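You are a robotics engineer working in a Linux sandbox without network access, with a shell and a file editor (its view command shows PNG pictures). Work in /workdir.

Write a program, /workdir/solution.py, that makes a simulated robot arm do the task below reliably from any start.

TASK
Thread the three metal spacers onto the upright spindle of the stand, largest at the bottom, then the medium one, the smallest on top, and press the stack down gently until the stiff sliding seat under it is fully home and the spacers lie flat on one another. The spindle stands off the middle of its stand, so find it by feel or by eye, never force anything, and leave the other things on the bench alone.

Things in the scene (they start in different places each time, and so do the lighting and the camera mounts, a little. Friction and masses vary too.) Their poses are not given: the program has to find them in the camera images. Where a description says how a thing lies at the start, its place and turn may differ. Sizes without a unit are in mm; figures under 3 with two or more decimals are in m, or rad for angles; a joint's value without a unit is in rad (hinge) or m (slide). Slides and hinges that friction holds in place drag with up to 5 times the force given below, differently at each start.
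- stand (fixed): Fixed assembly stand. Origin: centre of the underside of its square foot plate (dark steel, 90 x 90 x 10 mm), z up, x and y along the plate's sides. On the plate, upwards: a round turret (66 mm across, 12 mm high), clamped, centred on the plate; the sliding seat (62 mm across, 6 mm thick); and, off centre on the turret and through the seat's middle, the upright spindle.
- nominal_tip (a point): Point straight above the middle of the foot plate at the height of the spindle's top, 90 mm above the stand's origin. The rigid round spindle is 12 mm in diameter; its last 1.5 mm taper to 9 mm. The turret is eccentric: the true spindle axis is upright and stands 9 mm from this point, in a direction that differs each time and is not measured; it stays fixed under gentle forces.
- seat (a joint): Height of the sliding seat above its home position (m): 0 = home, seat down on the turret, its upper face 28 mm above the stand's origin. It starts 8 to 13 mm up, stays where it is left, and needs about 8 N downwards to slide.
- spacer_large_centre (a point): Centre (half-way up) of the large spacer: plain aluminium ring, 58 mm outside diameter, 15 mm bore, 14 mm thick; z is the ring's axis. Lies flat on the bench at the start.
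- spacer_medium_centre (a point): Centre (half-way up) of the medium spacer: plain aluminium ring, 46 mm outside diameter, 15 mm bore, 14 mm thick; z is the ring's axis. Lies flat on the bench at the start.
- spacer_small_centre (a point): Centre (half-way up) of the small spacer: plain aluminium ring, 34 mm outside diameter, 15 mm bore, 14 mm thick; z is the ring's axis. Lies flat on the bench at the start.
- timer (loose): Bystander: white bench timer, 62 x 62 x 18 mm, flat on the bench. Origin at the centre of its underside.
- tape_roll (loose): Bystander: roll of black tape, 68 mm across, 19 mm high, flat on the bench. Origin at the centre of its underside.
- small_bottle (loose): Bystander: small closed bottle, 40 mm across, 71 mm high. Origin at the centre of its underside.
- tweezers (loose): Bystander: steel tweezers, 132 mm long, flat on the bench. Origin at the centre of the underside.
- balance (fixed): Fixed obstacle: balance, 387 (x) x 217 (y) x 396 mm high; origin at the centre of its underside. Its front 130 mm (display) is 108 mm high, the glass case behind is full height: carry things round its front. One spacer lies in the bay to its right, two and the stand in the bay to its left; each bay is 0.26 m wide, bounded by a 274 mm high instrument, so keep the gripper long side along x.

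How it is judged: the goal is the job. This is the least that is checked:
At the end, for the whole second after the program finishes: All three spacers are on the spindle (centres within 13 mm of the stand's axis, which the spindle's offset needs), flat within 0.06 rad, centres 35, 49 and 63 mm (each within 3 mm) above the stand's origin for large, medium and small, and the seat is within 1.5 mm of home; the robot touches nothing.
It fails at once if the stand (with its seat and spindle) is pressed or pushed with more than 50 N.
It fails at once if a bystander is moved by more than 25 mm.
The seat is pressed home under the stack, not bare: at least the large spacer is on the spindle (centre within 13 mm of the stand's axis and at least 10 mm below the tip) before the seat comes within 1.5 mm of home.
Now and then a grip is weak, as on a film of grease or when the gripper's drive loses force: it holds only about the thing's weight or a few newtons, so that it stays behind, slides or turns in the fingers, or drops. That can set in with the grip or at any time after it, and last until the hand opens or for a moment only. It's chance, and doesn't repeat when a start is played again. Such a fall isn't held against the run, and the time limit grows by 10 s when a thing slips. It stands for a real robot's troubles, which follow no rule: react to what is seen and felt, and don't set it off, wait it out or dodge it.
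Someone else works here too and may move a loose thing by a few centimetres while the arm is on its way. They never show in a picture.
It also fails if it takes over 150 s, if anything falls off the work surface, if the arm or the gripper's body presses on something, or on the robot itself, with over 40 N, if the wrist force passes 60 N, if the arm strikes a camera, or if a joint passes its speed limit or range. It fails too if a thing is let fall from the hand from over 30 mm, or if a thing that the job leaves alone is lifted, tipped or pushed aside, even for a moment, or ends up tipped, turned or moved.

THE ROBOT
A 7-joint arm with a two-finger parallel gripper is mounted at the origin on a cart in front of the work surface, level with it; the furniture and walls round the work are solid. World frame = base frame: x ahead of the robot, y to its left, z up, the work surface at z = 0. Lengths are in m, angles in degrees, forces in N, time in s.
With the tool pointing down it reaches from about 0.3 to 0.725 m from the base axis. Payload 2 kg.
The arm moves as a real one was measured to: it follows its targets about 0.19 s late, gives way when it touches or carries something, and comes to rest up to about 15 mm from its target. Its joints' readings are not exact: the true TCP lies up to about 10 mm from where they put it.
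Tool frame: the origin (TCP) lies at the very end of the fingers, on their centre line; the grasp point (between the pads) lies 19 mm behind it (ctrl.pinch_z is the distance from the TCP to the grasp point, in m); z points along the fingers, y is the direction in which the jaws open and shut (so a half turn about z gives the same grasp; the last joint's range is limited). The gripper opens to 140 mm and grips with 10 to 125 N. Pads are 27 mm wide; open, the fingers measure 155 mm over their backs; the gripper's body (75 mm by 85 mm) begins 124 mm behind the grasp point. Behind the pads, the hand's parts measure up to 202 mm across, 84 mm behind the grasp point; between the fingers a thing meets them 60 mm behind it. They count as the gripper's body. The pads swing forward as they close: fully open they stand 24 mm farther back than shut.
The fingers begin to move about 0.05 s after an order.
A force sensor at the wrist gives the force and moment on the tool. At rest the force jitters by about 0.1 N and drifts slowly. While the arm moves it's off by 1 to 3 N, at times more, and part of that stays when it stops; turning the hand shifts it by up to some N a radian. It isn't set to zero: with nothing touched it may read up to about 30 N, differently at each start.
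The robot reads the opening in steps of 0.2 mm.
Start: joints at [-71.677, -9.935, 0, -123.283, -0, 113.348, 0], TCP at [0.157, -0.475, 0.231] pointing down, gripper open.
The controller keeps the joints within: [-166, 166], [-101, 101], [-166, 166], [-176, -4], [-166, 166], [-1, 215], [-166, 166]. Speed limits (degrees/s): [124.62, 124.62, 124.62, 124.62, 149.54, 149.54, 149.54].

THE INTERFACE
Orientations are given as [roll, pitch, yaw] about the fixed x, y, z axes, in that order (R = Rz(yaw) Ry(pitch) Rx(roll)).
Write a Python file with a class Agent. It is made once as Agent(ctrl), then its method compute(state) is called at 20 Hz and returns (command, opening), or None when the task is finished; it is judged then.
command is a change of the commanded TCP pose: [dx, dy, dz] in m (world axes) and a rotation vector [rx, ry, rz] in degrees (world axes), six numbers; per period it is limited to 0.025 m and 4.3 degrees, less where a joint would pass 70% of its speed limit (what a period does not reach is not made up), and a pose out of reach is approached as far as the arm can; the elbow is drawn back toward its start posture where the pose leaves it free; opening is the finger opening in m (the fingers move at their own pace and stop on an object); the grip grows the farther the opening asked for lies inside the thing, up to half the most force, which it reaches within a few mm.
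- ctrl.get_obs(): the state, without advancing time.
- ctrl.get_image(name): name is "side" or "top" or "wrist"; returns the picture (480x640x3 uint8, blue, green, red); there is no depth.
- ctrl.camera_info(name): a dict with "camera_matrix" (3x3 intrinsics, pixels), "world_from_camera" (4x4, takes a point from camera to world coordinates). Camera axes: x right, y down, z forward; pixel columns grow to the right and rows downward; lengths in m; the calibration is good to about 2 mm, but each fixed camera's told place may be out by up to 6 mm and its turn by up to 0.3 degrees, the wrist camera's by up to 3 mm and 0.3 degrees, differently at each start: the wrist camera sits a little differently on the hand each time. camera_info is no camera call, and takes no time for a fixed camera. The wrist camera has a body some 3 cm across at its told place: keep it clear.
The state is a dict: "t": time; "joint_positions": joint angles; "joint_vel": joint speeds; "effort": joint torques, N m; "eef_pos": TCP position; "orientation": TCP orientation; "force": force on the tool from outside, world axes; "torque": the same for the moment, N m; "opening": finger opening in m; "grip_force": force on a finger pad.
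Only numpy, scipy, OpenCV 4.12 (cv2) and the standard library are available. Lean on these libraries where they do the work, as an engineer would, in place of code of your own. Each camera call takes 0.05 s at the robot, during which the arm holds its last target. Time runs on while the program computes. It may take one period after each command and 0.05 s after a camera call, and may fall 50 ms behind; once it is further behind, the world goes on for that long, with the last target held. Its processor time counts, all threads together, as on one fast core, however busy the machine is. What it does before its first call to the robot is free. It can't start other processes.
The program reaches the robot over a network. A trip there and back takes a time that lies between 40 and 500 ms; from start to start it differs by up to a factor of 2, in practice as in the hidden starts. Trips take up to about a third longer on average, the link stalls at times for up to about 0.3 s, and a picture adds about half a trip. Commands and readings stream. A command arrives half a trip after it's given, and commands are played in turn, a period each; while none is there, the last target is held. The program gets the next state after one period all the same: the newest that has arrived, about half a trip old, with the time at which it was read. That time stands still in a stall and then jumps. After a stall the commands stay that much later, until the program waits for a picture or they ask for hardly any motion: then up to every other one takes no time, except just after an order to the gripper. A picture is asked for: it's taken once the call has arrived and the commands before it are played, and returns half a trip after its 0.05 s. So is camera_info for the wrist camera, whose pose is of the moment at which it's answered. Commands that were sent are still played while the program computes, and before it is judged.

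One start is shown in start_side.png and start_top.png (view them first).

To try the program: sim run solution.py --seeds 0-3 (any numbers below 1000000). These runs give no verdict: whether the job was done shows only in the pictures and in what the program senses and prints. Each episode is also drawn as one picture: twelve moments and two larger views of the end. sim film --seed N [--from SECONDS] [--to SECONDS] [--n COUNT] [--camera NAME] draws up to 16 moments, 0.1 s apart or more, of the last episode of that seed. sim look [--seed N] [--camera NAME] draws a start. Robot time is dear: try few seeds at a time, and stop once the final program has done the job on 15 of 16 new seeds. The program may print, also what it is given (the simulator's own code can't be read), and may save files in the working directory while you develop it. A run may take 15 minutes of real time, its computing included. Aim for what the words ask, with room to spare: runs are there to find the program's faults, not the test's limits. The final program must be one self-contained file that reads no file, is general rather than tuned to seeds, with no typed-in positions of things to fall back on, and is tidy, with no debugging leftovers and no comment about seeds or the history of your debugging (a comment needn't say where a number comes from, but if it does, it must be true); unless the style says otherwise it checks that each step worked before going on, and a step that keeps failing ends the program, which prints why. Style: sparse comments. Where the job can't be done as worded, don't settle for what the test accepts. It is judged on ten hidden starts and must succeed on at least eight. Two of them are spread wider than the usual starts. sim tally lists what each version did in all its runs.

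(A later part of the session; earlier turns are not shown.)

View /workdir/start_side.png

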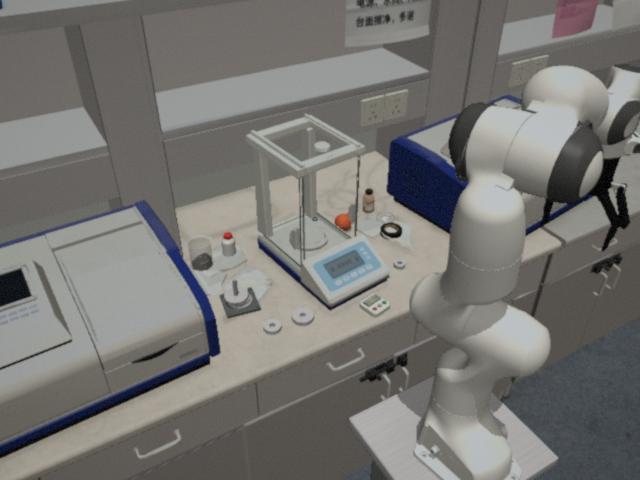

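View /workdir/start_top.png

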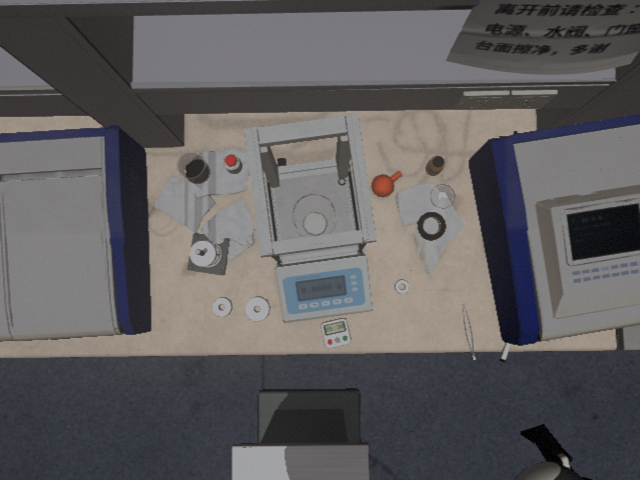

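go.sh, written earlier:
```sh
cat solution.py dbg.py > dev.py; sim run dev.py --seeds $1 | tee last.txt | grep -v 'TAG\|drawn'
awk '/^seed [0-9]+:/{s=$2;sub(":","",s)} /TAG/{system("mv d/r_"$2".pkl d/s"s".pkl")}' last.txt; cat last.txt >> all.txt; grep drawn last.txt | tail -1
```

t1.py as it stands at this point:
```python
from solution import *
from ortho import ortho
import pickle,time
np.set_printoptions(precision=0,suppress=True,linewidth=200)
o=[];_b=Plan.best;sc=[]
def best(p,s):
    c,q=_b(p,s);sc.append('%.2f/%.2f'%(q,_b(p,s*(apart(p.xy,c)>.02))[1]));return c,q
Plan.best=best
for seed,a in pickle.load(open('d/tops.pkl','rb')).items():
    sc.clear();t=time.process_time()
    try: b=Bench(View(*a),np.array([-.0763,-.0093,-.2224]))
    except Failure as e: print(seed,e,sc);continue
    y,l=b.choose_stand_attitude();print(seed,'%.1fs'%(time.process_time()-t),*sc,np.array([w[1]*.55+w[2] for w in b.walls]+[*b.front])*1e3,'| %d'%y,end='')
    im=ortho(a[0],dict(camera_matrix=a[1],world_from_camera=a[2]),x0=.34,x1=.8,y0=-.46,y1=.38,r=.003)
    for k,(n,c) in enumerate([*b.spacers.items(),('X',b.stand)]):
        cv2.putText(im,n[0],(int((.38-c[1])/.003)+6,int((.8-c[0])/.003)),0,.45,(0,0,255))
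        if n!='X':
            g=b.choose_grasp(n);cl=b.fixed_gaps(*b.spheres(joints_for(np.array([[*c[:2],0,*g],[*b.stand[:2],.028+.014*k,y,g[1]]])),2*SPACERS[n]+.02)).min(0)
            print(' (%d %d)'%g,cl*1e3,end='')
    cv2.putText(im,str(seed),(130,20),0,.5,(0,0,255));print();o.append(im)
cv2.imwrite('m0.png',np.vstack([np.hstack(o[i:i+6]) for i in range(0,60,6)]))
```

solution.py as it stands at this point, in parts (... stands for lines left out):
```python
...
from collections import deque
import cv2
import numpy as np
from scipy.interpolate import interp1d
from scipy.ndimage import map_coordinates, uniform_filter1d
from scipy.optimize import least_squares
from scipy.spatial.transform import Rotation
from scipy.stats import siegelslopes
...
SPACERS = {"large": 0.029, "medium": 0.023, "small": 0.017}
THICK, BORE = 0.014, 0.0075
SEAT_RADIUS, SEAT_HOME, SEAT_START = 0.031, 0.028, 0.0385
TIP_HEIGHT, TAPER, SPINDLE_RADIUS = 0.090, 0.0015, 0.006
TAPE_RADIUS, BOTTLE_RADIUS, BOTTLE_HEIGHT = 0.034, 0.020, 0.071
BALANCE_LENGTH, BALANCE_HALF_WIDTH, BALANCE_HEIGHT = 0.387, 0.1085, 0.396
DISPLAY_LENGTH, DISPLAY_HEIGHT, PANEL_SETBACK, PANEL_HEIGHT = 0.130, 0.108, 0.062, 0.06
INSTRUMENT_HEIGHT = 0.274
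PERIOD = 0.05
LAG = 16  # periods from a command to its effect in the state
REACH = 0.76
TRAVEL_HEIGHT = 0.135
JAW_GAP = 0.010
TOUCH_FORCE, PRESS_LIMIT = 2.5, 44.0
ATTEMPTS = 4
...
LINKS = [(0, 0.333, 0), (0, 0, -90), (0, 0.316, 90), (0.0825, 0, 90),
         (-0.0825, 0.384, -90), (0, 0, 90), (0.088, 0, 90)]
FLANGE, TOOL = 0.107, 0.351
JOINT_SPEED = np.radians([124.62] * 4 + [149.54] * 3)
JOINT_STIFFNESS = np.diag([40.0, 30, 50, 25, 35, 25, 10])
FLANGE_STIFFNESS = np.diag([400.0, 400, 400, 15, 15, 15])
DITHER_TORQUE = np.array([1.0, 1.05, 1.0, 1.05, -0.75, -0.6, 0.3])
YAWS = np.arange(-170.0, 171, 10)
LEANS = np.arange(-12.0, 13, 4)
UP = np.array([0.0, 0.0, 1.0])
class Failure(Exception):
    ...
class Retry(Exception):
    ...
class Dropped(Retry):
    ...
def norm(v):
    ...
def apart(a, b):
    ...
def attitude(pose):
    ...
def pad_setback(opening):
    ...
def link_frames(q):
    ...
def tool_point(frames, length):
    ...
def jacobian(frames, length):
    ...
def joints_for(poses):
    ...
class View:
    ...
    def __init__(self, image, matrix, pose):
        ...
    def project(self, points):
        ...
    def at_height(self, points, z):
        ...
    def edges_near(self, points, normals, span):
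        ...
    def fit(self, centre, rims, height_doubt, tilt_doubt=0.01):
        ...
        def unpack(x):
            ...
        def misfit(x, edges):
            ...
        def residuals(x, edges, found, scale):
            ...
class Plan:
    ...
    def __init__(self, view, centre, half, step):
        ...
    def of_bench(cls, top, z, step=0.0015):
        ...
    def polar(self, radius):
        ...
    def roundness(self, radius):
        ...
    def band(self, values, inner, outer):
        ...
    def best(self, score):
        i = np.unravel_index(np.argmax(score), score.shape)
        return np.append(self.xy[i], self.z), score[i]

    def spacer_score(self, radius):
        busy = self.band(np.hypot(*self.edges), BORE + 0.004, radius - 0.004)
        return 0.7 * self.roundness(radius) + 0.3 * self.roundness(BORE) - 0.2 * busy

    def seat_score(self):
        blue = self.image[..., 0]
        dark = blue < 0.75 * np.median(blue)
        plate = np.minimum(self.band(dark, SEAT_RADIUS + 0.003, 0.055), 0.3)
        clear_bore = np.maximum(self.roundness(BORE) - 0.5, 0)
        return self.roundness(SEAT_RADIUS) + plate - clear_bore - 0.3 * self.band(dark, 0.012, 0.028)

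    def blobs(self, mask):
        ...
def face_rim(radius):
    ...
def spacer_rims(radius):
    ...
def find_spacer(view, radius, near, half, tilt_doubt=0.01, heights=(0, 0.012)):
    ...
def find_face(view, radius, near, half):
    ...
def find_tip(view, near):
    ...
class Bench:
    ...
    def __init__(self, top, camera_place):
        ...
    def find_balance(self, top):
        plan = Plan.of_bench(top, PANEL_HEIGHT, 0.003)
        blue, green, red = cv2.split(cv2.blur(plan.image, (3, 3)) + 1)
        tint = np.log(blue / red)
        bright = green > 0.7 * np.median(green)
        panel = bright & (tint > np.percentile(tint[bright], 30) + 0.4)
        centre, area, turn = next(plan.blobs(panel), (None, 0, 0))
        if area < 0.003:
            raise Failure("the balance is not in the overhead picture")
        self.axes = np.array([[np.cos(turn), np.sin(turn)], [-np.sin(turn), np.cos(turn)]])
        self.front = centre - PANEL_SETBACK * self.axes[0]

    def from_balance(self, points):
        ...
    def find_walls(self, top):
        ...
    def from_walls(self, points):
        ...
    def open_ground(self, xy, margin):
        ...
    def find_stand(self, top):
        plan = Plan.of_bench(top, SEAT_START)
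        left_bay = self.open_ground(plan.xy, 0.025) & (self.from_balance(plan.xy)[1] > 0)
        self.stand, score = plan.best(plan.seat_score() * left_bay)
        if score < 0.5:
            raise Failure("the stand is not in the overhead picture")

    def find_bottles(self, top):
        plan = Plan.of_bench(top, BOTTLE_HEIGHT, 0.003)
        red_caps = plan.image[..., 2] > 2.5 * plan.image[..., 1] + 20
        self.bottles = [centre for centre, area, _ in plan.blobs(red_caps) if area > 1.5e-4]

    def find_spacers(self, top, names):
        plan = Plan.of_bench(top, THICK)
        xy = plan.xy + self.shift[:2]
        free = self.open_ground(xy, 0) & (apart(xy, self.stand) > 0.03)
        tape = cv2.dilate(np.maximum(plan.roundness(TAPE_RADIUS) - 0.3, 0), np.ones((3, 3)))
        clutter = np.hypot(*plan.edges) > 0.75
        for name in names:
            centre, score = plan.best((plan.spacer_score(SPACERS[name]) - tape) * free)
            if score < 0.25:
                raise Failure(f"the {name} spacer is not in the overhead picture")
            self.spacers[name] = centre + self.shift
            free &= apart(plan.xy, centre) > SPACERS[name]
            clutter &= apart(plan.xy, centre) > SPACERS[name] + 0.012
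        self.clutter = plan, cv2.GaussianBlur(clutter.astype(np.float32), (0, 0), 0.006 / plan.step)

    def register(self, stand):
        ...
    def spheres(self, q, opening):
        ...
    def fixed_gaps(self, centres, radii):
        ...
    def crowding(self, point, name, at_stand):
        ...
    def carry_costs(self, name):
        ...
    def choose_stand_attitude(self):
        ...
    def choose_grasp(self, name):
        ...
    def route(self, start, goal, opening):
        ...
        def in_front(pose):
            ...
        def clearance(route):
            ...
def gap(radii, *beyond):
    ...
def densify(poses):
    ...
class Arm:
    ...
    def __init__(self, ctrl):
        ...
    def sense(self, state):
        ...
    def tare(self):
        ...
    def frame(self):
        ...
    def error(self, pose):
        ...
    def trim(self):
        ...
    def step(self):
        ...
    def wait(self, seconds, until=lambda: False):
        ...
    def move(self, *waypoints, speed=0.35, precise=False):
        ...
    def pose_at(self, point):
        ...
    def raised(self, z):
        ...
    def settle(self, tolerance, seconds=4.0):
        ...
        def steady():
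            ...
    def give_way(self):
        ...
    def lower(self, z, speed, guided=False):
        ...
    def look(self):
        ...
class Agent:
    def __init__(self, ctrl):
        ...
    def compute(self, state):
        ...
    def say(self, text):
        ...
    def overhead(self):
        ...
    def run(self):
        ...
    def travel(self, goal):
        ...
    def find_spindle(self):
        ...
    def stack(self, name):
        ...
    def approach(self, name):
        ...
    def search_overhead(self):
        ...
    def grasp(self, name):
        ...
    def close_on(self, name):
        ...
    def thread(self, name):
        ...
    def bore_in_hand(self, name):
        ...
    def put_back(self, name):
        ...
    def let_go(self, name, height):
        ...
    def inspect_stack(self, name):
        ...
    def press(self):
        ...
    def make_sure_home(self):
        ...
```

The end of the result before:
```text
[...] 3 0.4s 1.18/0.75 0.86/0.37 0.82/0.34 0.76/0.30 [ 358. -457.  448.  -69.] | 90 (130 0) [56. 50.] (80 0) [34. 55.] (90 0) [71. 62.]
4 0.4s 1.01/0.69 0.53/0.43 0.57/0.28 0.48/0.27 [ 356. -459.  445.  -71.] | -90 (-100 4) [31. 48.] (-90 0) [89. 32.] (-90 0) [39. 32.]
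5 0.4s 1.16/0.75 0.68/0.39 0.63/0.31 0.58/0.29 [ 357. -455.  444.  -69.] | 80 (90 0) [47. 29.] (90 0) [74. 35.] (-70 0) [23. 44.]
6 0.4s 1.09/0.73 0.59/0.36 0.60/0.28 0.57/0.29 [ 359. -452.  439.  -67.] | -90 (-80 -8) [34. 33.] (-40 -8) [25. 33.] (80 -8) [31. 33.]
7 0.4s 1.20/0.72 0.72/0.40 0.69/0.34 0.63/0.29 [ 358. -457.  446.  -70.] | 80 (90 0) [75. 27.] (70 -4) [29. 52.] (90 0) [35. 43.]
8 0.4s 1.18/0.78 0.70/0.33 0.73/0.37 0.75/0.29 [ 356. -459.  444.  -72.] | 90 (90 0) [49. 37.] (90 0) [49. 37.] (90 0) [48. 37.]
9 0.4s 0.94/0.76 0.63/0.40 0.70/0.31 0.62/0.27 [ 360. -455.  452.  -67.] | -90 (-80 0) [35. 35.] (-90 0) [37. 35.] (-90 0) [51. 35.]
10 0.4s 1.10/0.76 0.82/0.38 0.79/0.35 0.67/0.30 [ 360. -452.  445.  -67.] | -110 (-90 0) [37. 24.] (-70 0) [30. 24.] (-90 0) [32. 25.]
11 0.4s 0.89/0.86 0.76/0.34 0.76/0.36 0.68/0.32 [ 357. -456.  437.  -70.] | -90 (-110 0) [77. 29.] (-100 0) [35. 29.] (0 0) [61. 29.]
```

```bash
cd /workdir; cat > ed.py <<'E'
def sub(*pairs):
    s=open('solution.py').read()
    for a,b in zip(pairs[::2],pairs[1::2]):
        assert s.count(a)==1,(s.count(a),a)
        s=s.replace(a,b)
    open('solution.py','w').write(s)
def between(a,b,new):
    s=open('solution.py').read();i=s.index(a);j=s.index(b,i) if b else len(s)
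    open('solution.py','w').write(s[:i]+new+s[j:])
E
python3 - <<'E'
from ed import *
sub("(tint > np.percentile(tint[bright], 30) + 0.4)","(tint > np.percentile(tint[bright], [30, 99.3]) @ [0.3, 0.7])",
"plan.seat_score() * left_bay","plan.seat_score(left_bay) * left_bay","self.open_ground(plan.xy, 0.025)","self.open_ground(plan.xy, 0.015)",
"""        tape = cv2.dilate(np.maximum(plan.roundness(TAPE_RADIUS) - 0.3, 0), np.ones((3, 3)))
""","""        tape = cv2.dilate(plan.roundness(TAPE_RADIUS) * plan.band(plan.dark(), 0.022, 0.030), np.ones((3, 3)))
""")
between("    def seat_score","    def blobs",'''    def dark(self):
        return self.image[..., 2] < 0.6 * np.median(self.image[..., 2])

    def seat_score(self, ground):
        plate = np.minimum(self.band(self.dark() & ground, SEAT_RADIUS + 0.003, 0.055), 0.3)
        return self.roundness(SEAT_RADIUS) + plate - np.maximum(self.roundness(BORE) - 0.5, 0)

''')
E
sed -i "s|sc.append('%.2f/%.2f'%(q,_b(p,s\*(apart(p.xy,c)>.02))\[1\]))|c2,q2=_b(p,s*(apart(p.xy,c)>.02));sc.append('%.2f/%.2f'%(q,q2)+(str(c2[:2]*1e3) if q-q2<.15 else ''))|" t1.py; python3 t1.py | cut -d'|' -f1
```

View /workdir/m0.png

```text
100 0.4s 1.19/0.78 0.82/0.33 0.73/0.32 0.71/0.32 [ 355. -454.  445.  -71.] 
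101 0.4s 1.20/0.69 0.72/0.30 0.67/0.31 0.65/0.31 [ 356. -455.  443.  -70.] 
102 0.4s 1.21/0.74 0.80/0.33 0.80/0.27 0.67/0.26 [ 356. -453.  442.  -68.] 
103 0.4s 1.14/0.69 0.71/0.31 0.64/0.31 0.63/0.30 [ 358. -454.  443.  -66.] 
104 0.4s 1.24/0.70 0.80/0.36 0.71/0.26 0.67/0.25 [ 358. -454.  444.  -65.] 
105 0.4s 1.19/0.69 0.71/0.35 0.69/0.29 0.64/0.27 [ 356. -455.  443.  -70.] 
106 0.4s 1.13/0.65 0.79/0.32 0.49/0.33 0.69/0.32 [ 358. -453.  445.  -66.] 
107 0.4s 1.06/0.68 0.69/0.34 0.64/0.27 0.57/0.26 [ 360. -453.  444.  -64.] 
108 0.4s 1.16/0.57 0.78/0.36 0.83/0.28 0.78/0.25 [ 358. -454.  444.  -67.] 
109 0.4s 1.06/0.62 0.83/0.35 0.79/0.26 0.77/0.29 [ 357. -455.  443.  -70.] 
110 0.4s 1.00/0.74 0.81/0.32 0.75/0.27 0.70/0.28 [ 358. -454.  443.  -66.] 
111 0.4s 1.10/0.63 0.80/0.28 0.78/0.25 0.68/0.31 [ 357. -454.  443.  -68.] 
112 0.4s 1.23/0.73 0.79/0.33 0.76/0.25 0.64/0.31 [ 358. -454.  443.  -68.] 
113 0.4s 1.07/0.56 0.70/0.32 0.66/0.31 0.67/0.27 [ 355. -452.  442.  -70.] 
114 0.4s 0.79/0.60 0.58/0.36 0.63/0.31 0.61/0.31 [ 357. -454.  443.  -68.] 
115 0.4s 1.23/0.76 0.67/0.28 0.57/0.26 0.55/0.32 [ 357. -454.  444.  -68.] 
116 0.4s 0.95/0.70 0.69/0.27 0.62/0.29 0.57/0.32 [ 355. -453.  442.  -67.] 
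117 0.4s 1.20/0.62 0.45/0.27 0.55/0.29 0.52/0.31 [ 355. -453.  442.  -66.] 
118 0.4s 0.95/0.62 0.68/0.34 0.61/0.24 0.56/0.29 [ 356. -453.  442.  -68.] 
119 0.4s 1.13/0.61 0.83/0.32 0.81/0.25 0.71/0.27 [ 357. -454.  443.  -67.] 
120 0.4s 0.97/0.60 0.64/0.30 0.59/0.28 0.63/0.29 [ 356. -453.  442.  -69.] 
121 0.4s 1.09/0.65 0.77/0.34 0.81/0.27 0.68/0.25 [ 354. -455.  445.  -71.] 
122 0.4s 1.21/0.62 0.80/0.36 0.81/0.29 0.74/0.28 [ 357. -454.  444.  -69.] 
123 0.4s 1.02/0.73 0.83/0.33 0.76/0.31 0.71/0.31 [ 357. -454.  443.  -69.] 
124 0.4s 1.09/0.89 0.86/0.31 0.76/0.26 0.38/0.27[382. -37.] [ 357. -454.  443.  -66.] 
125 0.4s 1.16/0.69 0.66/0.32 0.65/0.31 0.59/0.28 [ 355. -452.  442.  -65.] 
126 0.4s 1.13/0.68 0.64/0.36 0.65/0.26 0.49/0.31 [ 356. -453.  443.  -69.] 
127 0.4s 1.02/0.58 0.62/0.31 0.58/0.31 0.57/0.50[740. 138.] [ 356. -452.  442.  -67.] 
128 0.4s 1.18/0.74 0.80/0.33 0.79/0.30 0.72/0.32 [ 357. -454.  443.  -69.] 
129 0.4s 1.02/0.74 0.63/0.33 0.68/0.27 0.51/0.33 [ 355. -454.  443.  -70.] 
130 0.4s 1.15/0.73 0.56/0.44[397. 273.] 0.58/0.29 0.56/0.30 [ 356. -454.  443.  -70.] 
131 0.4s 1.20/0.70 0.72/0.30 0.55/0.31 0.59/0.30 [ 357. -454.  445.  -69.] 
132 0.4s 1.12/0.75 0.84/0.30 0.75/0.32 0.57/0.32 [ 355. -454.  443.  -70.] 
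133 0.4s 0.98/0.74 0.60/0.48[398. 259.] 0.74/0.42 0.58/0.27 [ 355. -455.  442.  -70.] 
134 0.4s 1.21/0.73 0.79/0.38 0.77/0.33 0.67/0.33 [ 356. -453.  442.  -66.] 
135 0.4s 1.18/0.70 0.82/0.33 0.78/0.26 0.73/0.27 [ 356. -454.  444.  -68.] 
136 0.4s 0.94/0.71 0.66/0.30 0.57/0.31 0.50/0.29 [ 356. -454.  443.  -67.] 
137 0.4s 1.02/0.65 0.71/0.32 0.68/0.27 0.63/0.33 [ 357. -454.  444.  -69.] 
138 0.4s 1.19/0.65 0.73/0.30 0.68/0.26 0.71/0.26 [ 356. -454.  442.  -70.] 
139 0.4s 1.05/0.75 0.82/0.34 0.80/0.33 0.71/0.28 [ 356. -453.  441.  -67.] 
140 0.4s 1.00/0.79 0.86/0.29 0.86/0.29 0.78/0.34 [ 356. -453.  442.  -67.] 
141 0.4s 1.05/0.68 0.88/0.33 0.87/0.29 0.78/0.35 [ 358. -455.  443.  -68.] 
142 0.4s 1.02/0.65 0.64/0.40 0.69/0.31 0.63/0.30 [ 358. -453.  443.  -66.] 
143 0.4s 1.10/0.71 0.66/0.35 0.62/0.25 0.57/0.34 [ 355. -452.  442.  -67.] 
144 0.4s 1.04/0.68 0.79/0.31 0.71/0.27 0.63/0.28 [ 355. -453.  442.  -69.] 
145 0.4s 0.97/0.64 0.74/0.30 0.73/0.30 0.72/0.27 [ 357. -455.  444.  -70.] 
146 0.4s 1.17/0.65 0.81/0.36 0.79/0.32 0.75/0.28 [ 355. -453.  442.  -71.] 
147 0.4s 1.16/0.75 0.81/0.32 0.76/0.30 0.71/0.31 [ 356. -454.  443.  -69.] 
148 0.4s 1.17/0.70 0.85/0.36 0.82/0.27 0.73/0.30 [ 358. -454.  444.  -65.] 
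149 0.4s 1.06/0.71 0.74/0.29 0.75/0.29 0.66/0.32 [ 357. -453.  442.  -66.] 
150 0.4s 0.95/0.59 0.52/0.34 0.58/0.28 0.42/0.35[400. -93.] [ 357. -454.  443.  -67.] 
151 0.4s 1.06/0.54 0.81/0.33 0.73/0.26 0.72/0.27 [ 357. -454.  443.  -68.] 
152 0.4s 1.02/0.65 0.64/0.35 0.67/0.28 0.54/0.28 [ 356. -454.  442.  -70.] 
153 0.4s 1.01/0.62 0.52/0.35 0.55/0.23 0.48/0.29 [ 358. -453.  443.  -66.] 
154 0.4s 1.15/0.72 0.88/0.34 0.87/0.26 0.68/0.31 [ 356. -456.  442.  -71.] 
155 0.4s 1.18/0.67 0.53/0.35 0.59/0.33 0.53/0.32 [ 356. -453.  442.  -67.] 
156 0.4s 1.03/0.54 0.73/0.28 0.68/0.26 0.65/0.35 [ 357. -455.  443.  -69.] 
157 0.4s 1.18/0.78 0.85/0.33 0.78/0.30 0.74/0.28 [ 356. -455.  443.  -70.] 
158 0.4s 1.08/0.59 0.62/0.33 0.71/0.28 0.52/0.29 [ 357. -454.  443.  -65.] 
159 0.4s 1.18/0.68 0.66/0.29 0.68/0.27 0.63/0.30 [ 358. -454.  443.  -66.] 
0 0.4s 1.00/0.70 0.77/0.31 0.72/0.26 0.68/0.25 [ 353. -463.  444.  -75.] 
1 0.4s 1.07/0.73 0.73/0.32 0.73/0.33 0.62/0.33 [ 361. -456.  449.  -68.] 
2 0.4s 1.23/0.70 0.58/0.31 0.58/0.28 0.47/0.28 [ 365. -447.  440.  -62.] 
3 0.4s 1.19/0.72 0.89/0.34 0.82/0.28 0.76/0.29 [ 358. -457.  448.  -69.] 
4 0.4s 1.00/0.52 0.53/0.31 0.57/0.27 0.48/0.26 [ 356. -459.  445.  -71.] 
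5 0.4s 1.16/0.69 0.68/0.30 0.63/0.28 0.58/0.31 [ 357. -455.  444.  -70.] 
6 0.4s 1.09/0.62 0.59/0.32 0.60/0.28 0.57/0.29 [ 359. -452.  439.  -66.] 
7 0.4s 1.20/0.73 0.73/0.32 0.69/0.28 0.63/0.29 [ 358. -457.  446.  -70.] 
8 0.4s 1.18/0.73 0.76/0.31 0.73/0.37 0.75/0.29 [ 356. -459.  444.  -72.] 
9 0.4s 0.94/0.66 0.63/0.32 0.70/0.31 0.62/0.28 [ 360. -455.  452.  -67.] 
10 0.4s 1.10/0.58 0.82/0.31 0.79/0.23 0.67/0.30 [ 360. -452.  445.  -67.] 
11 0.4s 0.89/0.77[400. -53.] 0.76/0.31 0.75/0.36 0.68/0.32 [ 357. -456.  437.  -71.]
```

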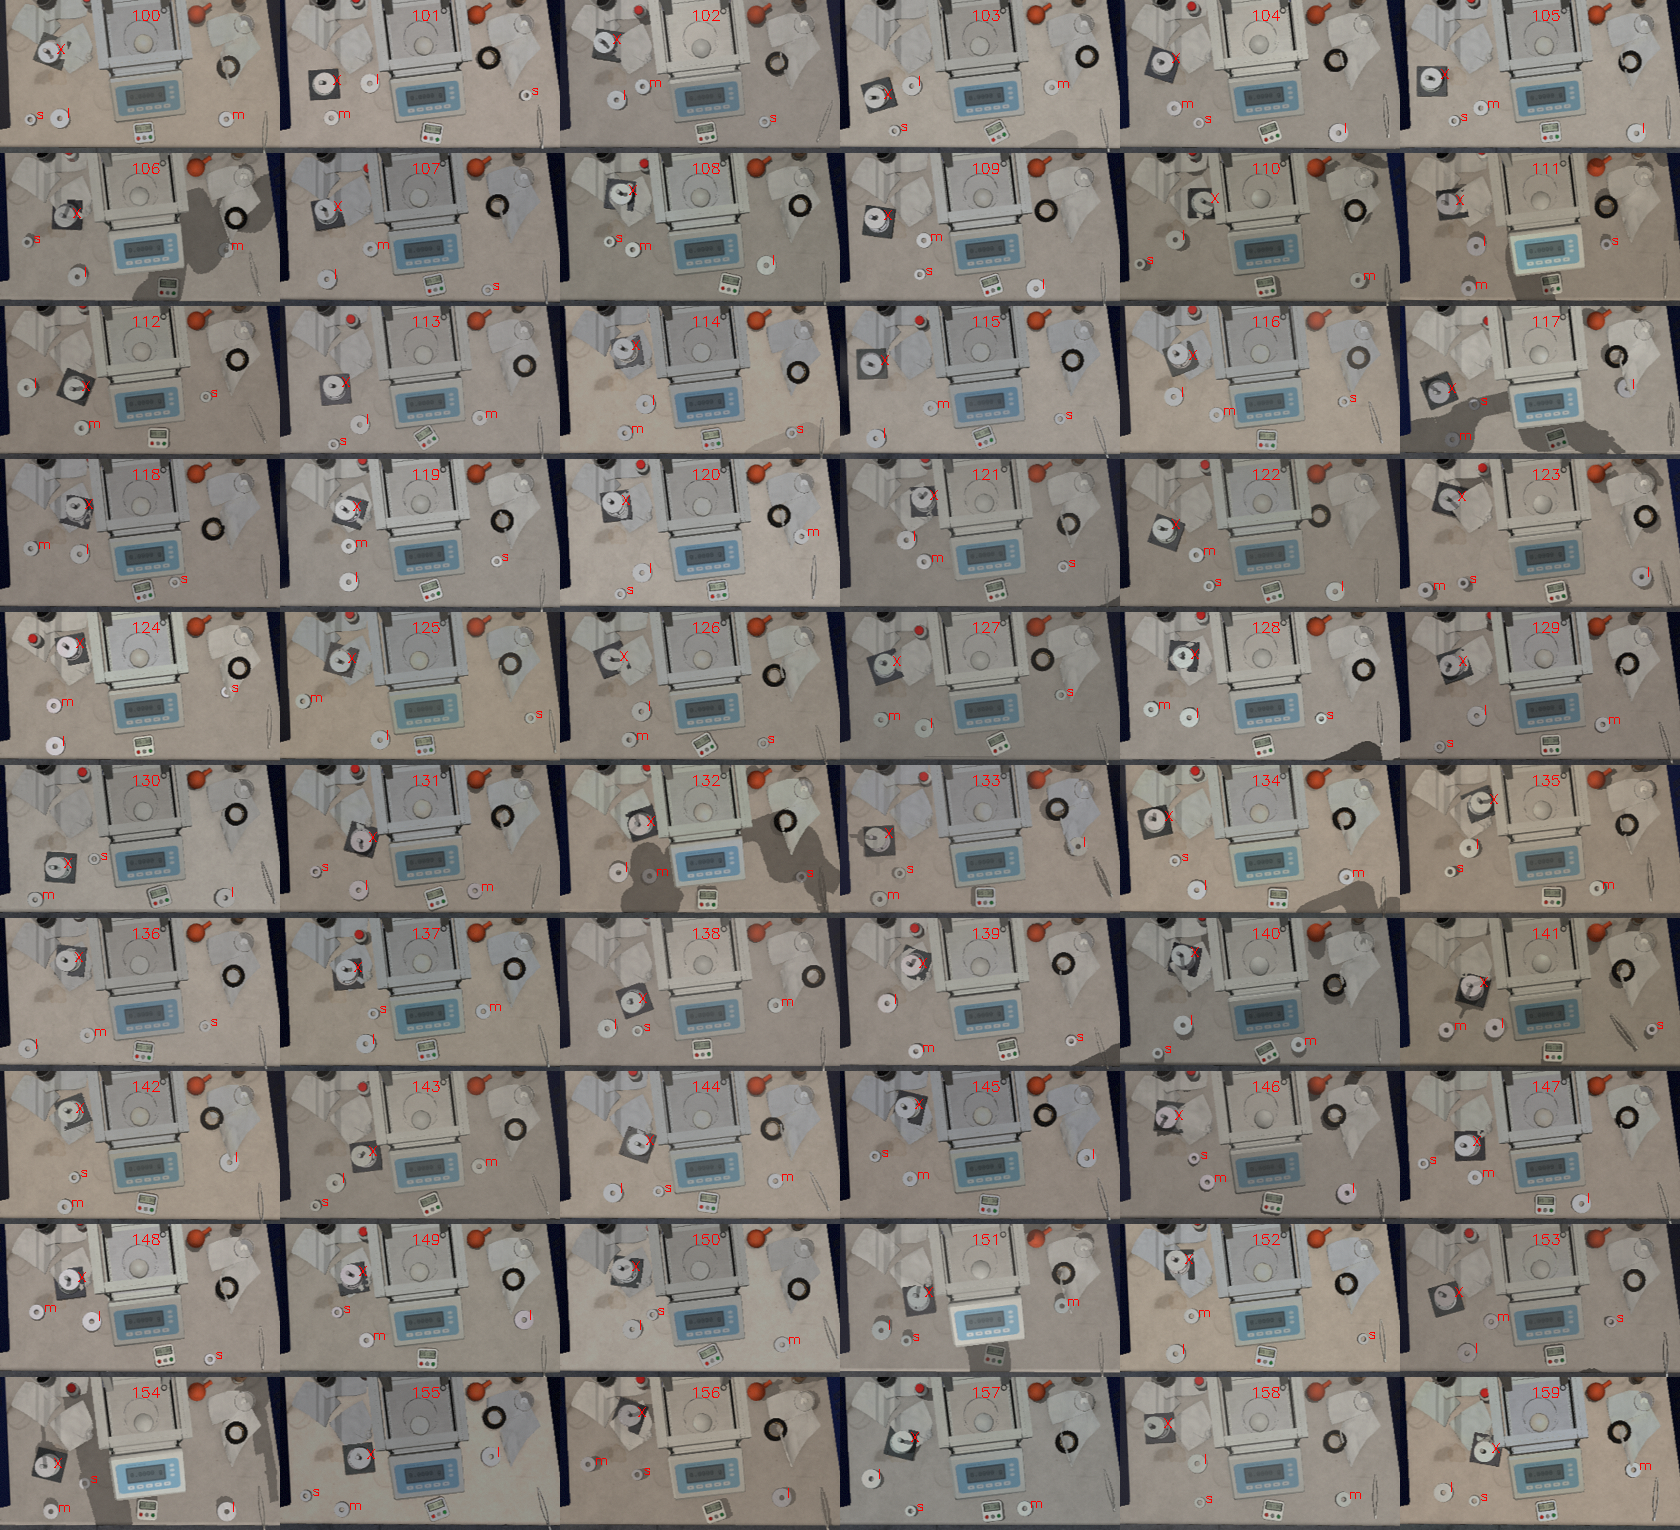

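```bash
cd /workdir; python3 - <<'E'
from ed import *
sub("(self.from_balance(plan.xy)[1] > 0)","(self.from_balance(plan.xy)[1] > BALANCE_HALF_WIDTH)",
"""        red_caps = plan.image[..., 2] > 2.5 * plan.image[..., 1] + 20
""","","plan.blobs(red_caps)","plan.blobs(plan.red())",
"    def seat_score(",'''    def red(self):
        return self.image[..., 2] > 1.8 * self.image[..., 1] + 20

    def seat_score(''',
"(apart(xy, self.stand) > 0.03)\n","(apart(xy, self.stand) > 0.03) & (plan.band(plan.red(), 0, 0.025) < 0.005)\n",
"< 0.6 * np.median","< 0.66 * np.median")
E
time sh go.sh 2; python3 an.py 2
```

```text
seed 2: ran (50.98 s, 0.7 s of it while the program computed)
  peaks (forces smoothed over 0.04 s; joint_speed as a share of its limit): {'wrist_N': 15.38, 'joint_speed': 0.53}; upsets: ['spacer_large was moved 19 mm at 3.6 s']
  printed:
      6.0 s  spindle tip at [0.64 0.15 0.09]
     14.7 s  large spacer: it slipped out of the fingers
     25.0 s  large spacer: it slipped out of the fingers
     35.0 s  large spacer: it slipped out of the fingers
     47.2 s  large spacer: the fingers have no firm hold on it
     49.2 s  stopped: the large spacer is not on the spindle after 4 attempts
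1 run
seed 2 drawn, picture: /workdir/pics/film_16_2.png
0.2 find_spindle/travel/move; 4.5 find_spindle/wait; 4.9 find_spindle/look/wait; 5.4 approach/travel/move; 7.4 approach/look/wait; 7.9 approach/travel/move; 9.4 approach/settle/wait; 10.4 approach/look/wait; 10.5 grasp/settle/wait; 11.9 grasp/lower; 13.5 grasp/close_on/wait; 13.7 grasp/close_on; 14.3 grasp/close_on/wait; 14.5 thread/travel/move; 14.7 let_go/wait; 15.3 let_go/move; 16.7 approach/move; 17.2 approach/look/wait; 17.7 approach/move; 19.3 approach/settle/wait; 20.2 approach/look/wait; 20.2 grasp/settle/wait; 22.1 grasp/lower; 23.7 grasp/close_on/wait; 23.9 grasp/close_on; 24.6 grasp/close_on/wait; 24.8 thread/travel/move; 25.0 let_go/wait; 25.6 let_go/move; 27.0 approach/travel/move; 27.6 approach/look/wait; 28.1 approach/move; 29.6 approach/settle/wait; 30.3 approach/look/wait; 30.4 grasp/settle/wait; 32.3 grasp/lower; 33.8 grasp/close_on/wait; 34.1 grasp/close_on; 34.6 grasp/close_on/wait; 34.9 thread/travel/move; 35.0 let_go/wait; 35.7 let_go/move; 37.1 approach/move; 37.5 approach/look/wait; 38.0 approach/move; 39.6 approach/settle/wait; 40.2 approach/look/wait; 40.7 grasp/settle/wait; 43.1 grasp/lower; 44.8 grasp/close_on/wait; 45.1 grasp/close_on; 45.7 grasp/close_on/wait; 47.2 let_go/wait; 47.9 let_go/move; 49.2 ; 
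1 6.0 find_spindle R30.7 [641.  148.   38.5] -> [641.  148.3  40. ] [0. 0.] 0.93 tcp [636.8 154.2 111.6]
1 6.0 find_spindle R6.0 [639.5 149.3  90. ] -> [639.9 148.9  90. ] [-0. -0.] 0.65 tcp [636.8 154.2 111.6]
2 8.4 approach R28.7 [510.4  85.1  14. ] -> [511.3  82.3  10.3] [0. 0.] 0.81 tcp [493.7  88.6 133.5]
2 8.4 approach R28.7 [510.9  88.4  26. ] -> [511.3  82.4  10.6] [0. 0.] 0.80 tcp [493.7  88.6 133.5]
3 11.0 approach R28.7 [509.3  84.3  10.3] -> [509.5  84.   10.6] [-0.  0.] 0.85 tcp [512.5  82.7  27.1]
3 11.0 approach R28.7 [508.9  90.   22.3] -> [514.   84.   10.7] [-0.  0.] 0.86 tcp [512.5  82.7  27.1]
4 18.2 approach R28.7 [518.   84.   10.7] -> [517.4  82.6  10.1] [-0.  0.] 0.84 tcp [519.7  80.5 132.4]
4 18.2 approach R28.7 [516.8  87.3  22.7] -> [517.4  82.7  10.3] [-0.  0.] 0.83 tcp [519.7  80.5 132.4]
5 20.9 approach R28.7 [516.4  85.6  10.1] -> [515.5  84.9  10.4] [-0.  0.] 0.84 tcp [520.4  84.1  28.8]
5 20.9 approach R28.7 [515.1  91.3  22.1] -> [520.3  84.1  10.5] [-0.  0.] 0.87 tcp [520.4  84.1  28.8]
6 28.6 approach R28.7 [524.3  84.1  10.5] -> [524.3  83.2  10. ] [-0.  0.] 0.82 tcp [524.2  87.1 129.8]
6 28.6 approach R28.7 [523.   88.9  22.5] -> [524.3  83.2  10.1] [-0.  0.] 0.85 tcp [524.2  87.1 129.8]
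7 31.0 approach R28.7 [522.3  85.2  10.1] -> [522.5  84.9  10. ] [-0.  0.] 0.75 tcp [527.3  83.   27.1]
7 31.0 approach R28.7 [521.9  91.9  22.1] -> [528.6  85.8  10.1] [-0.  0.] 0.77 tcp [527.3  83.   27.1]
8 38.6 approach R28.7 [533.6  83.8  10.1] -> [532.8  82.9  10.1] [-0.  0.] 0.83 tcp [536.6  81.1 126.6]
8 38.6 approach R28.7 [532.5  88.7  22.1] -> [532.8  83.   10.3] [-0.  0.] 0.83 tcp [536.6  81.1 126.6]
9 41.1 approach R28.7 [530.8  84.9  10.1] -> [531.1  84.4  10.4] [-0.  0.] 0.77 tcp [536.   83.4  23.5]
9 41.1 approach R28.7 [530.4  91.7  22.1] -> [531.1  84.4  10.5] [-0.  0.] 0.78 tcp [536.   83.4  23.5]

real	0m56.021s
user	0m0.043s
sys	0m0.011s
```

View /workdir/m0.png

View /workdir/m1.png

```bash
cd /workdir; cat > pr.py <<'E'
import sys,pickle,numpy as np
np.set_printoptions(precision=1,suppress=True,linewidth=200,floatmode='fixed')
log=pickle.load(open('d/s%s.pkl'%sys.argv[1],'rb'))[0]
for l in log[::int(sys.argv[4])]:
    s=l[0]
    if float(sys.argv[2])<=s['t']<=float(sys.argv[3]): print('%.2f'%s['t'],l[1][:3]*1e3,s['eef_pos']*1e3,s['orientation'][:2],l[3],'L%.0f %.1f %.0f'%(-l[4][2],s['opening']*1e3,s['grip_force']),l[5][6:])
E
python3 pr.py 2 12.6 16 2
```

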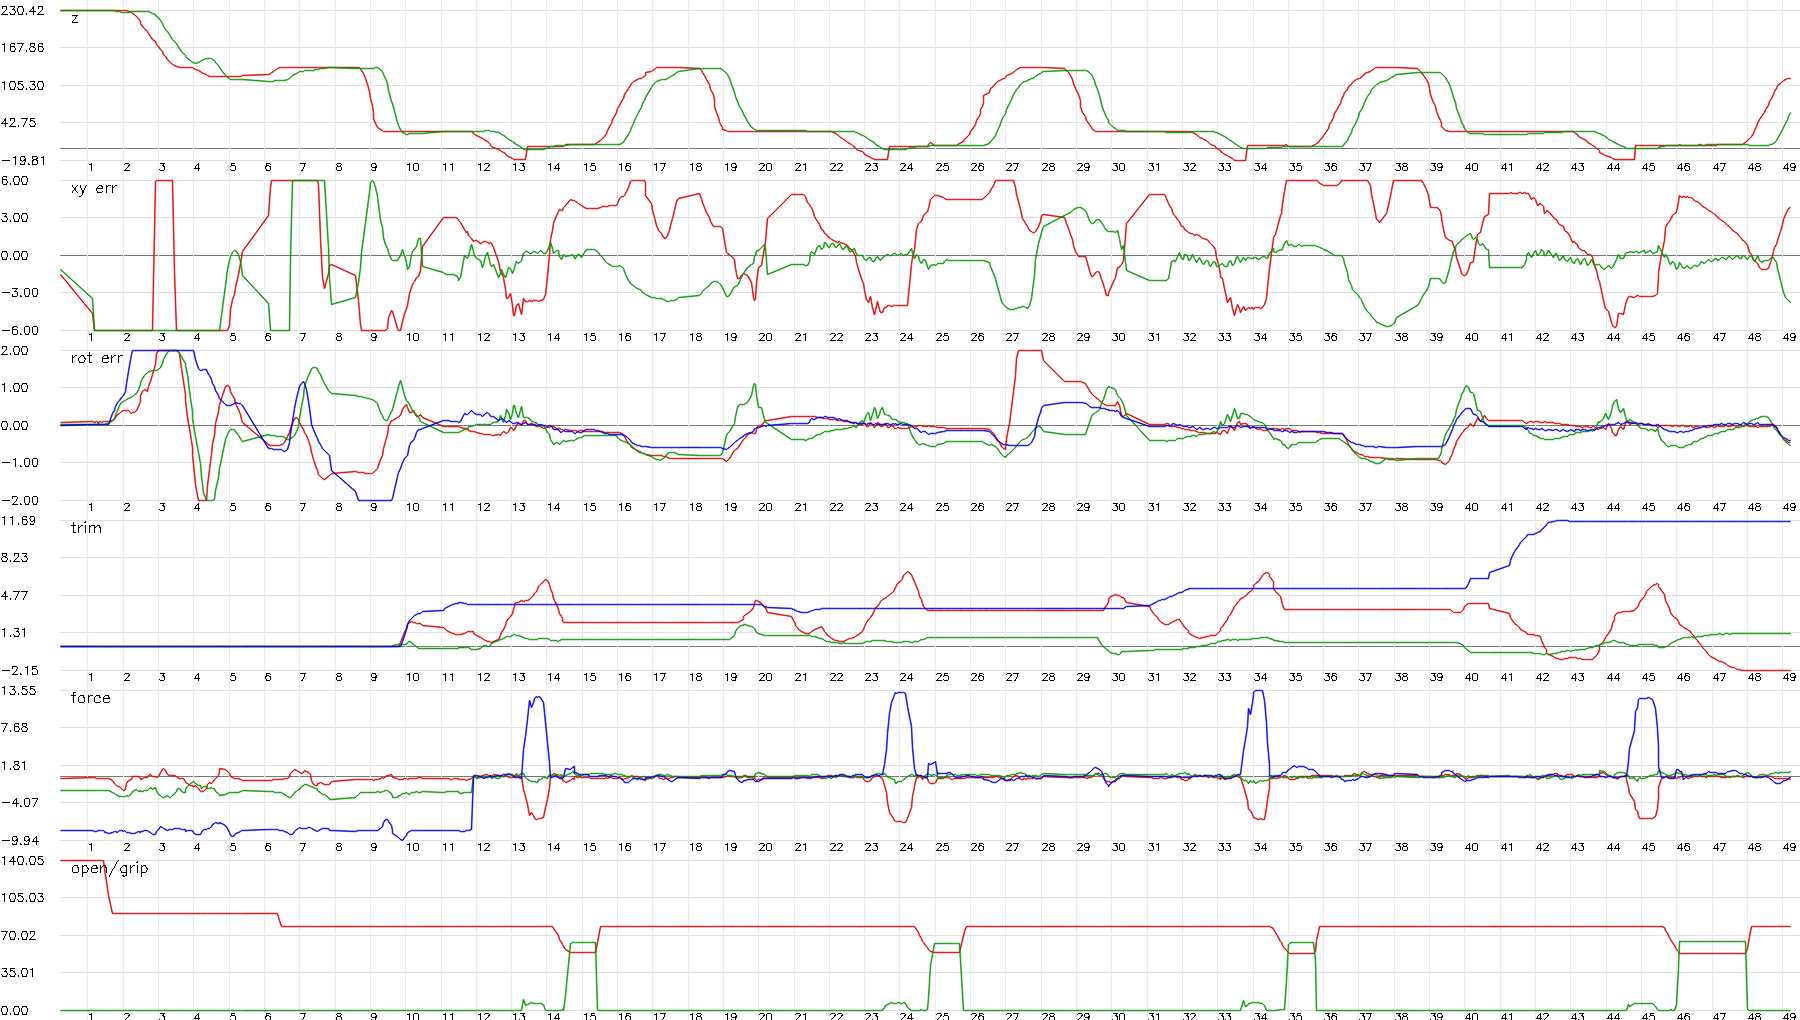

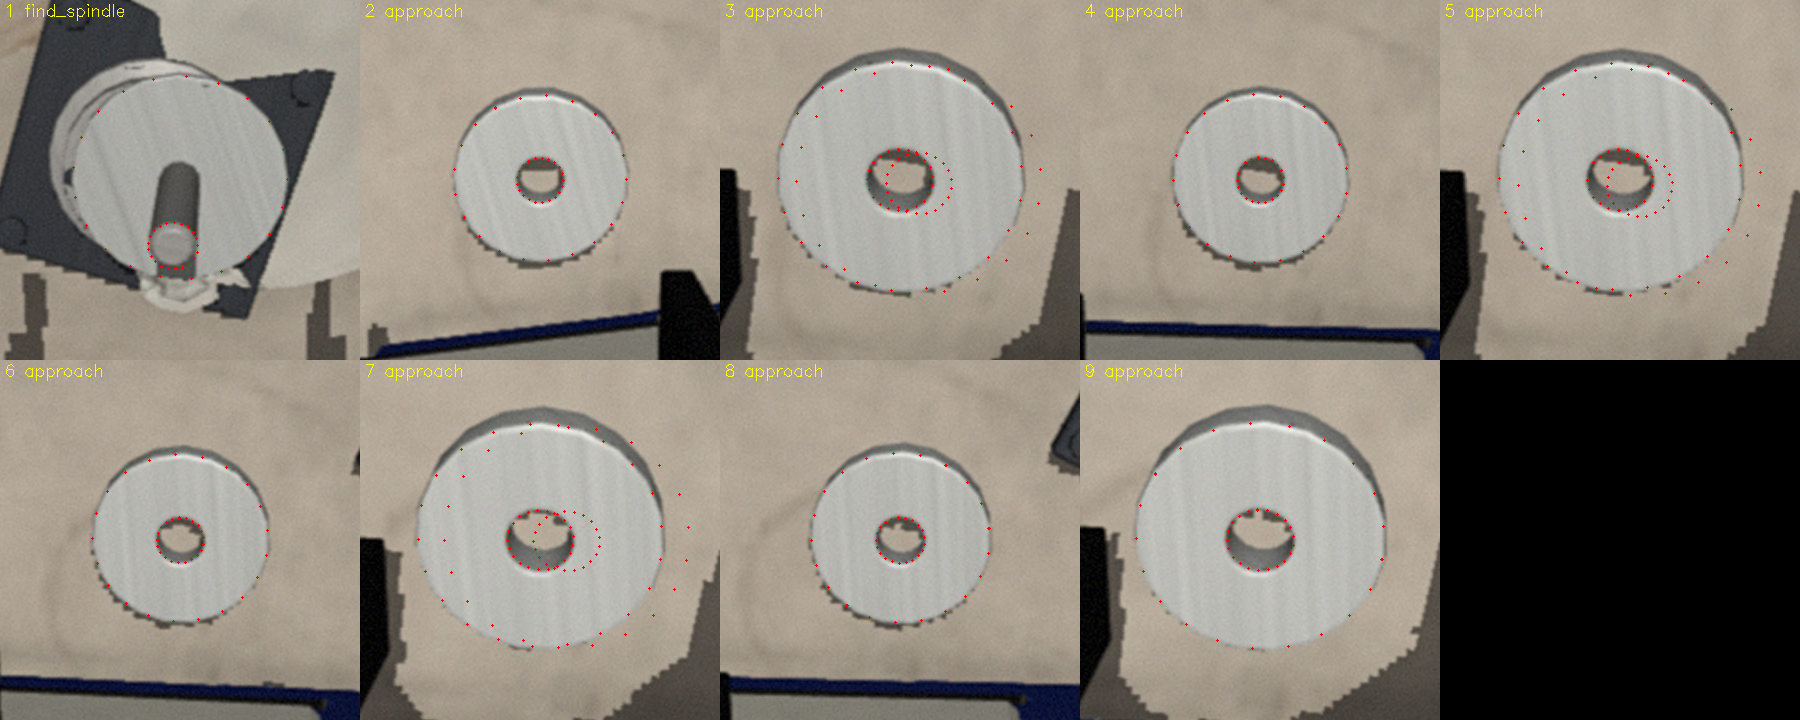

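```text
12.68 [509.5  84.0  -3.7] [508.2  82.6  24.0] [179.7  -4.2] [ 0.0 -0.2  0.1] L-0 78.1 0 grasp/lower
12.78 [509.5  84.0  -7.7] [507.7  82.5  20.8] [179.9  -4.2] [ 0.0 -0.1  0.3] L-0 78.1 0 grasp/lower
12.87 [509.5  84.0 -11.7] [506.0  82.5  17.3] [179.6  -4.2] [0.1 0.3 0.4] L-0 78.1 0 grasp/lower
12.97 [509.5  84.0 -15.7] [506.4  82.9  13.3] [179.8  -4.0] [-0.1  0.3  0.3] L-0 78.1 0 grasp/lower
13.07 [509.5  84.0 -19.2] [504.7  82.8   9.1] [179.5  -4.0] [-0.1  0.1  0.0] L-0 78.1 0 grasp/lower
13.08 [509.5  84.0 -19.2] [504.7  83.0   8.4] [179.5  -4.0] [ 0.0  0.1 -0.1] L-0 78.1 0 grasp/lower
13.18 [509.5  84.0 -19.2] [505.7  83.4   4.5] [179.8  -3.9] [-0.0  0.2 -0.2] L-0 78.1 0 grasp/lower
13.35 [509.5  84.0 -19.2] [506.1  84.1  -1.8] [179.8  -3.8] [-2.0  0.5  4.2] L-0 78.1 10 grasp/lower
13.46 [509.5  84.0   3.4] [505.9  84.3  -1.7] [179.8  -4.0] [-4.4 -0.5  8.9] L-0 78.1 5 grasp/close_on/wait
13.56 [509.5  84.0   3.4] [505.8  84.2  -1.9] [179.9  -3.9] [-5.7 -0.9 10.9] L-0 78.1 7 grasp/close_on/wait
13.64 [509.5  84.0   3.4] [505.9  84.3  -1.8] [179.9  -4.0] [-6.5 -0.7 12.3] L-0 78.1 6 grasp/close_on/wait
13.74 [509.5  84.0   3.4] [505.9  84.2  -1.9] [180.0  -4.0] [-6.7 -0.9 12.4] L-0 78.1 6 grasp/close_on
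13.82 [509.5  84.0   3.4] [505.9  84.4  -1.8] [180.0  -4.0] [-6.6 -0.5 12.4] L-0 78.1 6 grasp/close_on
13.97 [509.5  84.0   3.4] [506.4  84.2  -1.0] [-179.9   -4.1] [-4.9 -0.1  8.4] L-0 78.1 0 grasp/close_on
14.07 [509.5  84.0   3.4] [509.6  84.8   1.4] [-179.8   -4.1] [-1.8  0.3  2.2] L-0 78.1 0 grasp/close_on
14.15 [509.5  84.0   3.4] [511.5  84.6   3.0] [-179.5   -4.1] [ 0.3  0.2 -0.1] L-0 78.1 0 grasp/close_on
14.27 [509.5  84.0   3.4] [512.7  84.4   3.9] [-179.6   -4.2] [ 0.3  0.2 -0.0] L-0 72.2 0 grasp/close_on
14.37 [509.5  84.0   3.4] [513.1  83.9   4.3] [-179.5   -4.2] [-0.1  0.2 -0.2] L-0 66.2 0 grasp/close_on/wait
14.44 [509.5  84.0   3.4] [513.1  83.8   4.4] [-179.6   -4.2] [-0.4 -0.0 -0.2] L-0 61.2 0 grasp/close_on/wait
14.48 [509.5  84.0   3.4] [513.4  84.1   4.5] [-179.6   -4.2] [-0.6 -0.1 -0.2] L-0 59.2 0 grasp/close_on/wait
14.66 [509.5  84.0   5.5] [514.0  84.0   5.5] [-179.6   -4.2] [-0.6  0.5  1.2] L-0 53.3 63 let_go/wait
14.77 [509.5  84.0   5.5] [513.9  83.8   5.4] [-179.6   -4.2] [-0.4  0.6  1.6] L-0 53.3 63 let_go/wait
14.81 [509.5  84.0   5.5] [513.8  83.8   5.4] [-179.6   -4.2] [-0.0  0.2  0.7] L-0 53.3 63 let_go/wait
14.93 [509.5  84.0   5.5] [513.6  84.1   5.4] [-179.7   -4.2] [-0.1  0.2  0.4] L-0 53.3 63 let_go/wait
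15.07 [509.5  84.0   5.5] [513.3  84.2   5.4] [-179.8   -4.2] [-0.1  0.3  0.3] L-0 53.3 63 let_go/wait
15.17 [509.5  84.0   5.5] [513.3  84.5   5.4] [-179.8   -4.2] [-0.2  0.3  0.3] L-0 53.3 63 let_go/wait
15.23 [509.5  84.0   5.5] [513.3  84.4   5.4] [-179.8   -4.2] [-0.3  0.4  0.0] L-0 53.3 63 let_go/wait
15.33 [509.5  84.0   6.1] [513.3  84.4   5.4] [-179.8   -4.2] [-0.3  0.4  0.1] L-0 53.3 63 let_go/move
15.43 [509.5  84.0   9.5] [513.3  84.4   5.4] [-179.8   -4.2] [-0.3  0.5  0.0] L-0 63.1 0 let_go/move
15.57 [509.5  84.0  15.5] [513.4  83.8   5.5] [-179.8   -4.2] [-0.2  0.4  0.1] L-0 78.1 0 let_go/move
15.68 [509.5  84.0  24.1] [513.4  83.5   5.4] [-179.8   -4.2] [-0.2  0.3  0.2] L-0 78.1 0 let_go/move
15.78 [509.5  84.0  35.5] [513.5  83.3   5.5] [-179.8   -4.2] [-0.2  0.3  0.0] L-0 78.1 0 let_go/move
15.87 [509.5  84.0  47.5] [513.5  83.1   5.4] [-179.8   -4.3] [-0.2  0.3 -0.0] L-0 78.1 0 let_go/move
15.96 [509.5  84.0  59.5] [513.5  83.1   5.5] [-179.8   -4.3] [-0.2  0.5  0.0] L-0 78.1 0 let_go/move
```

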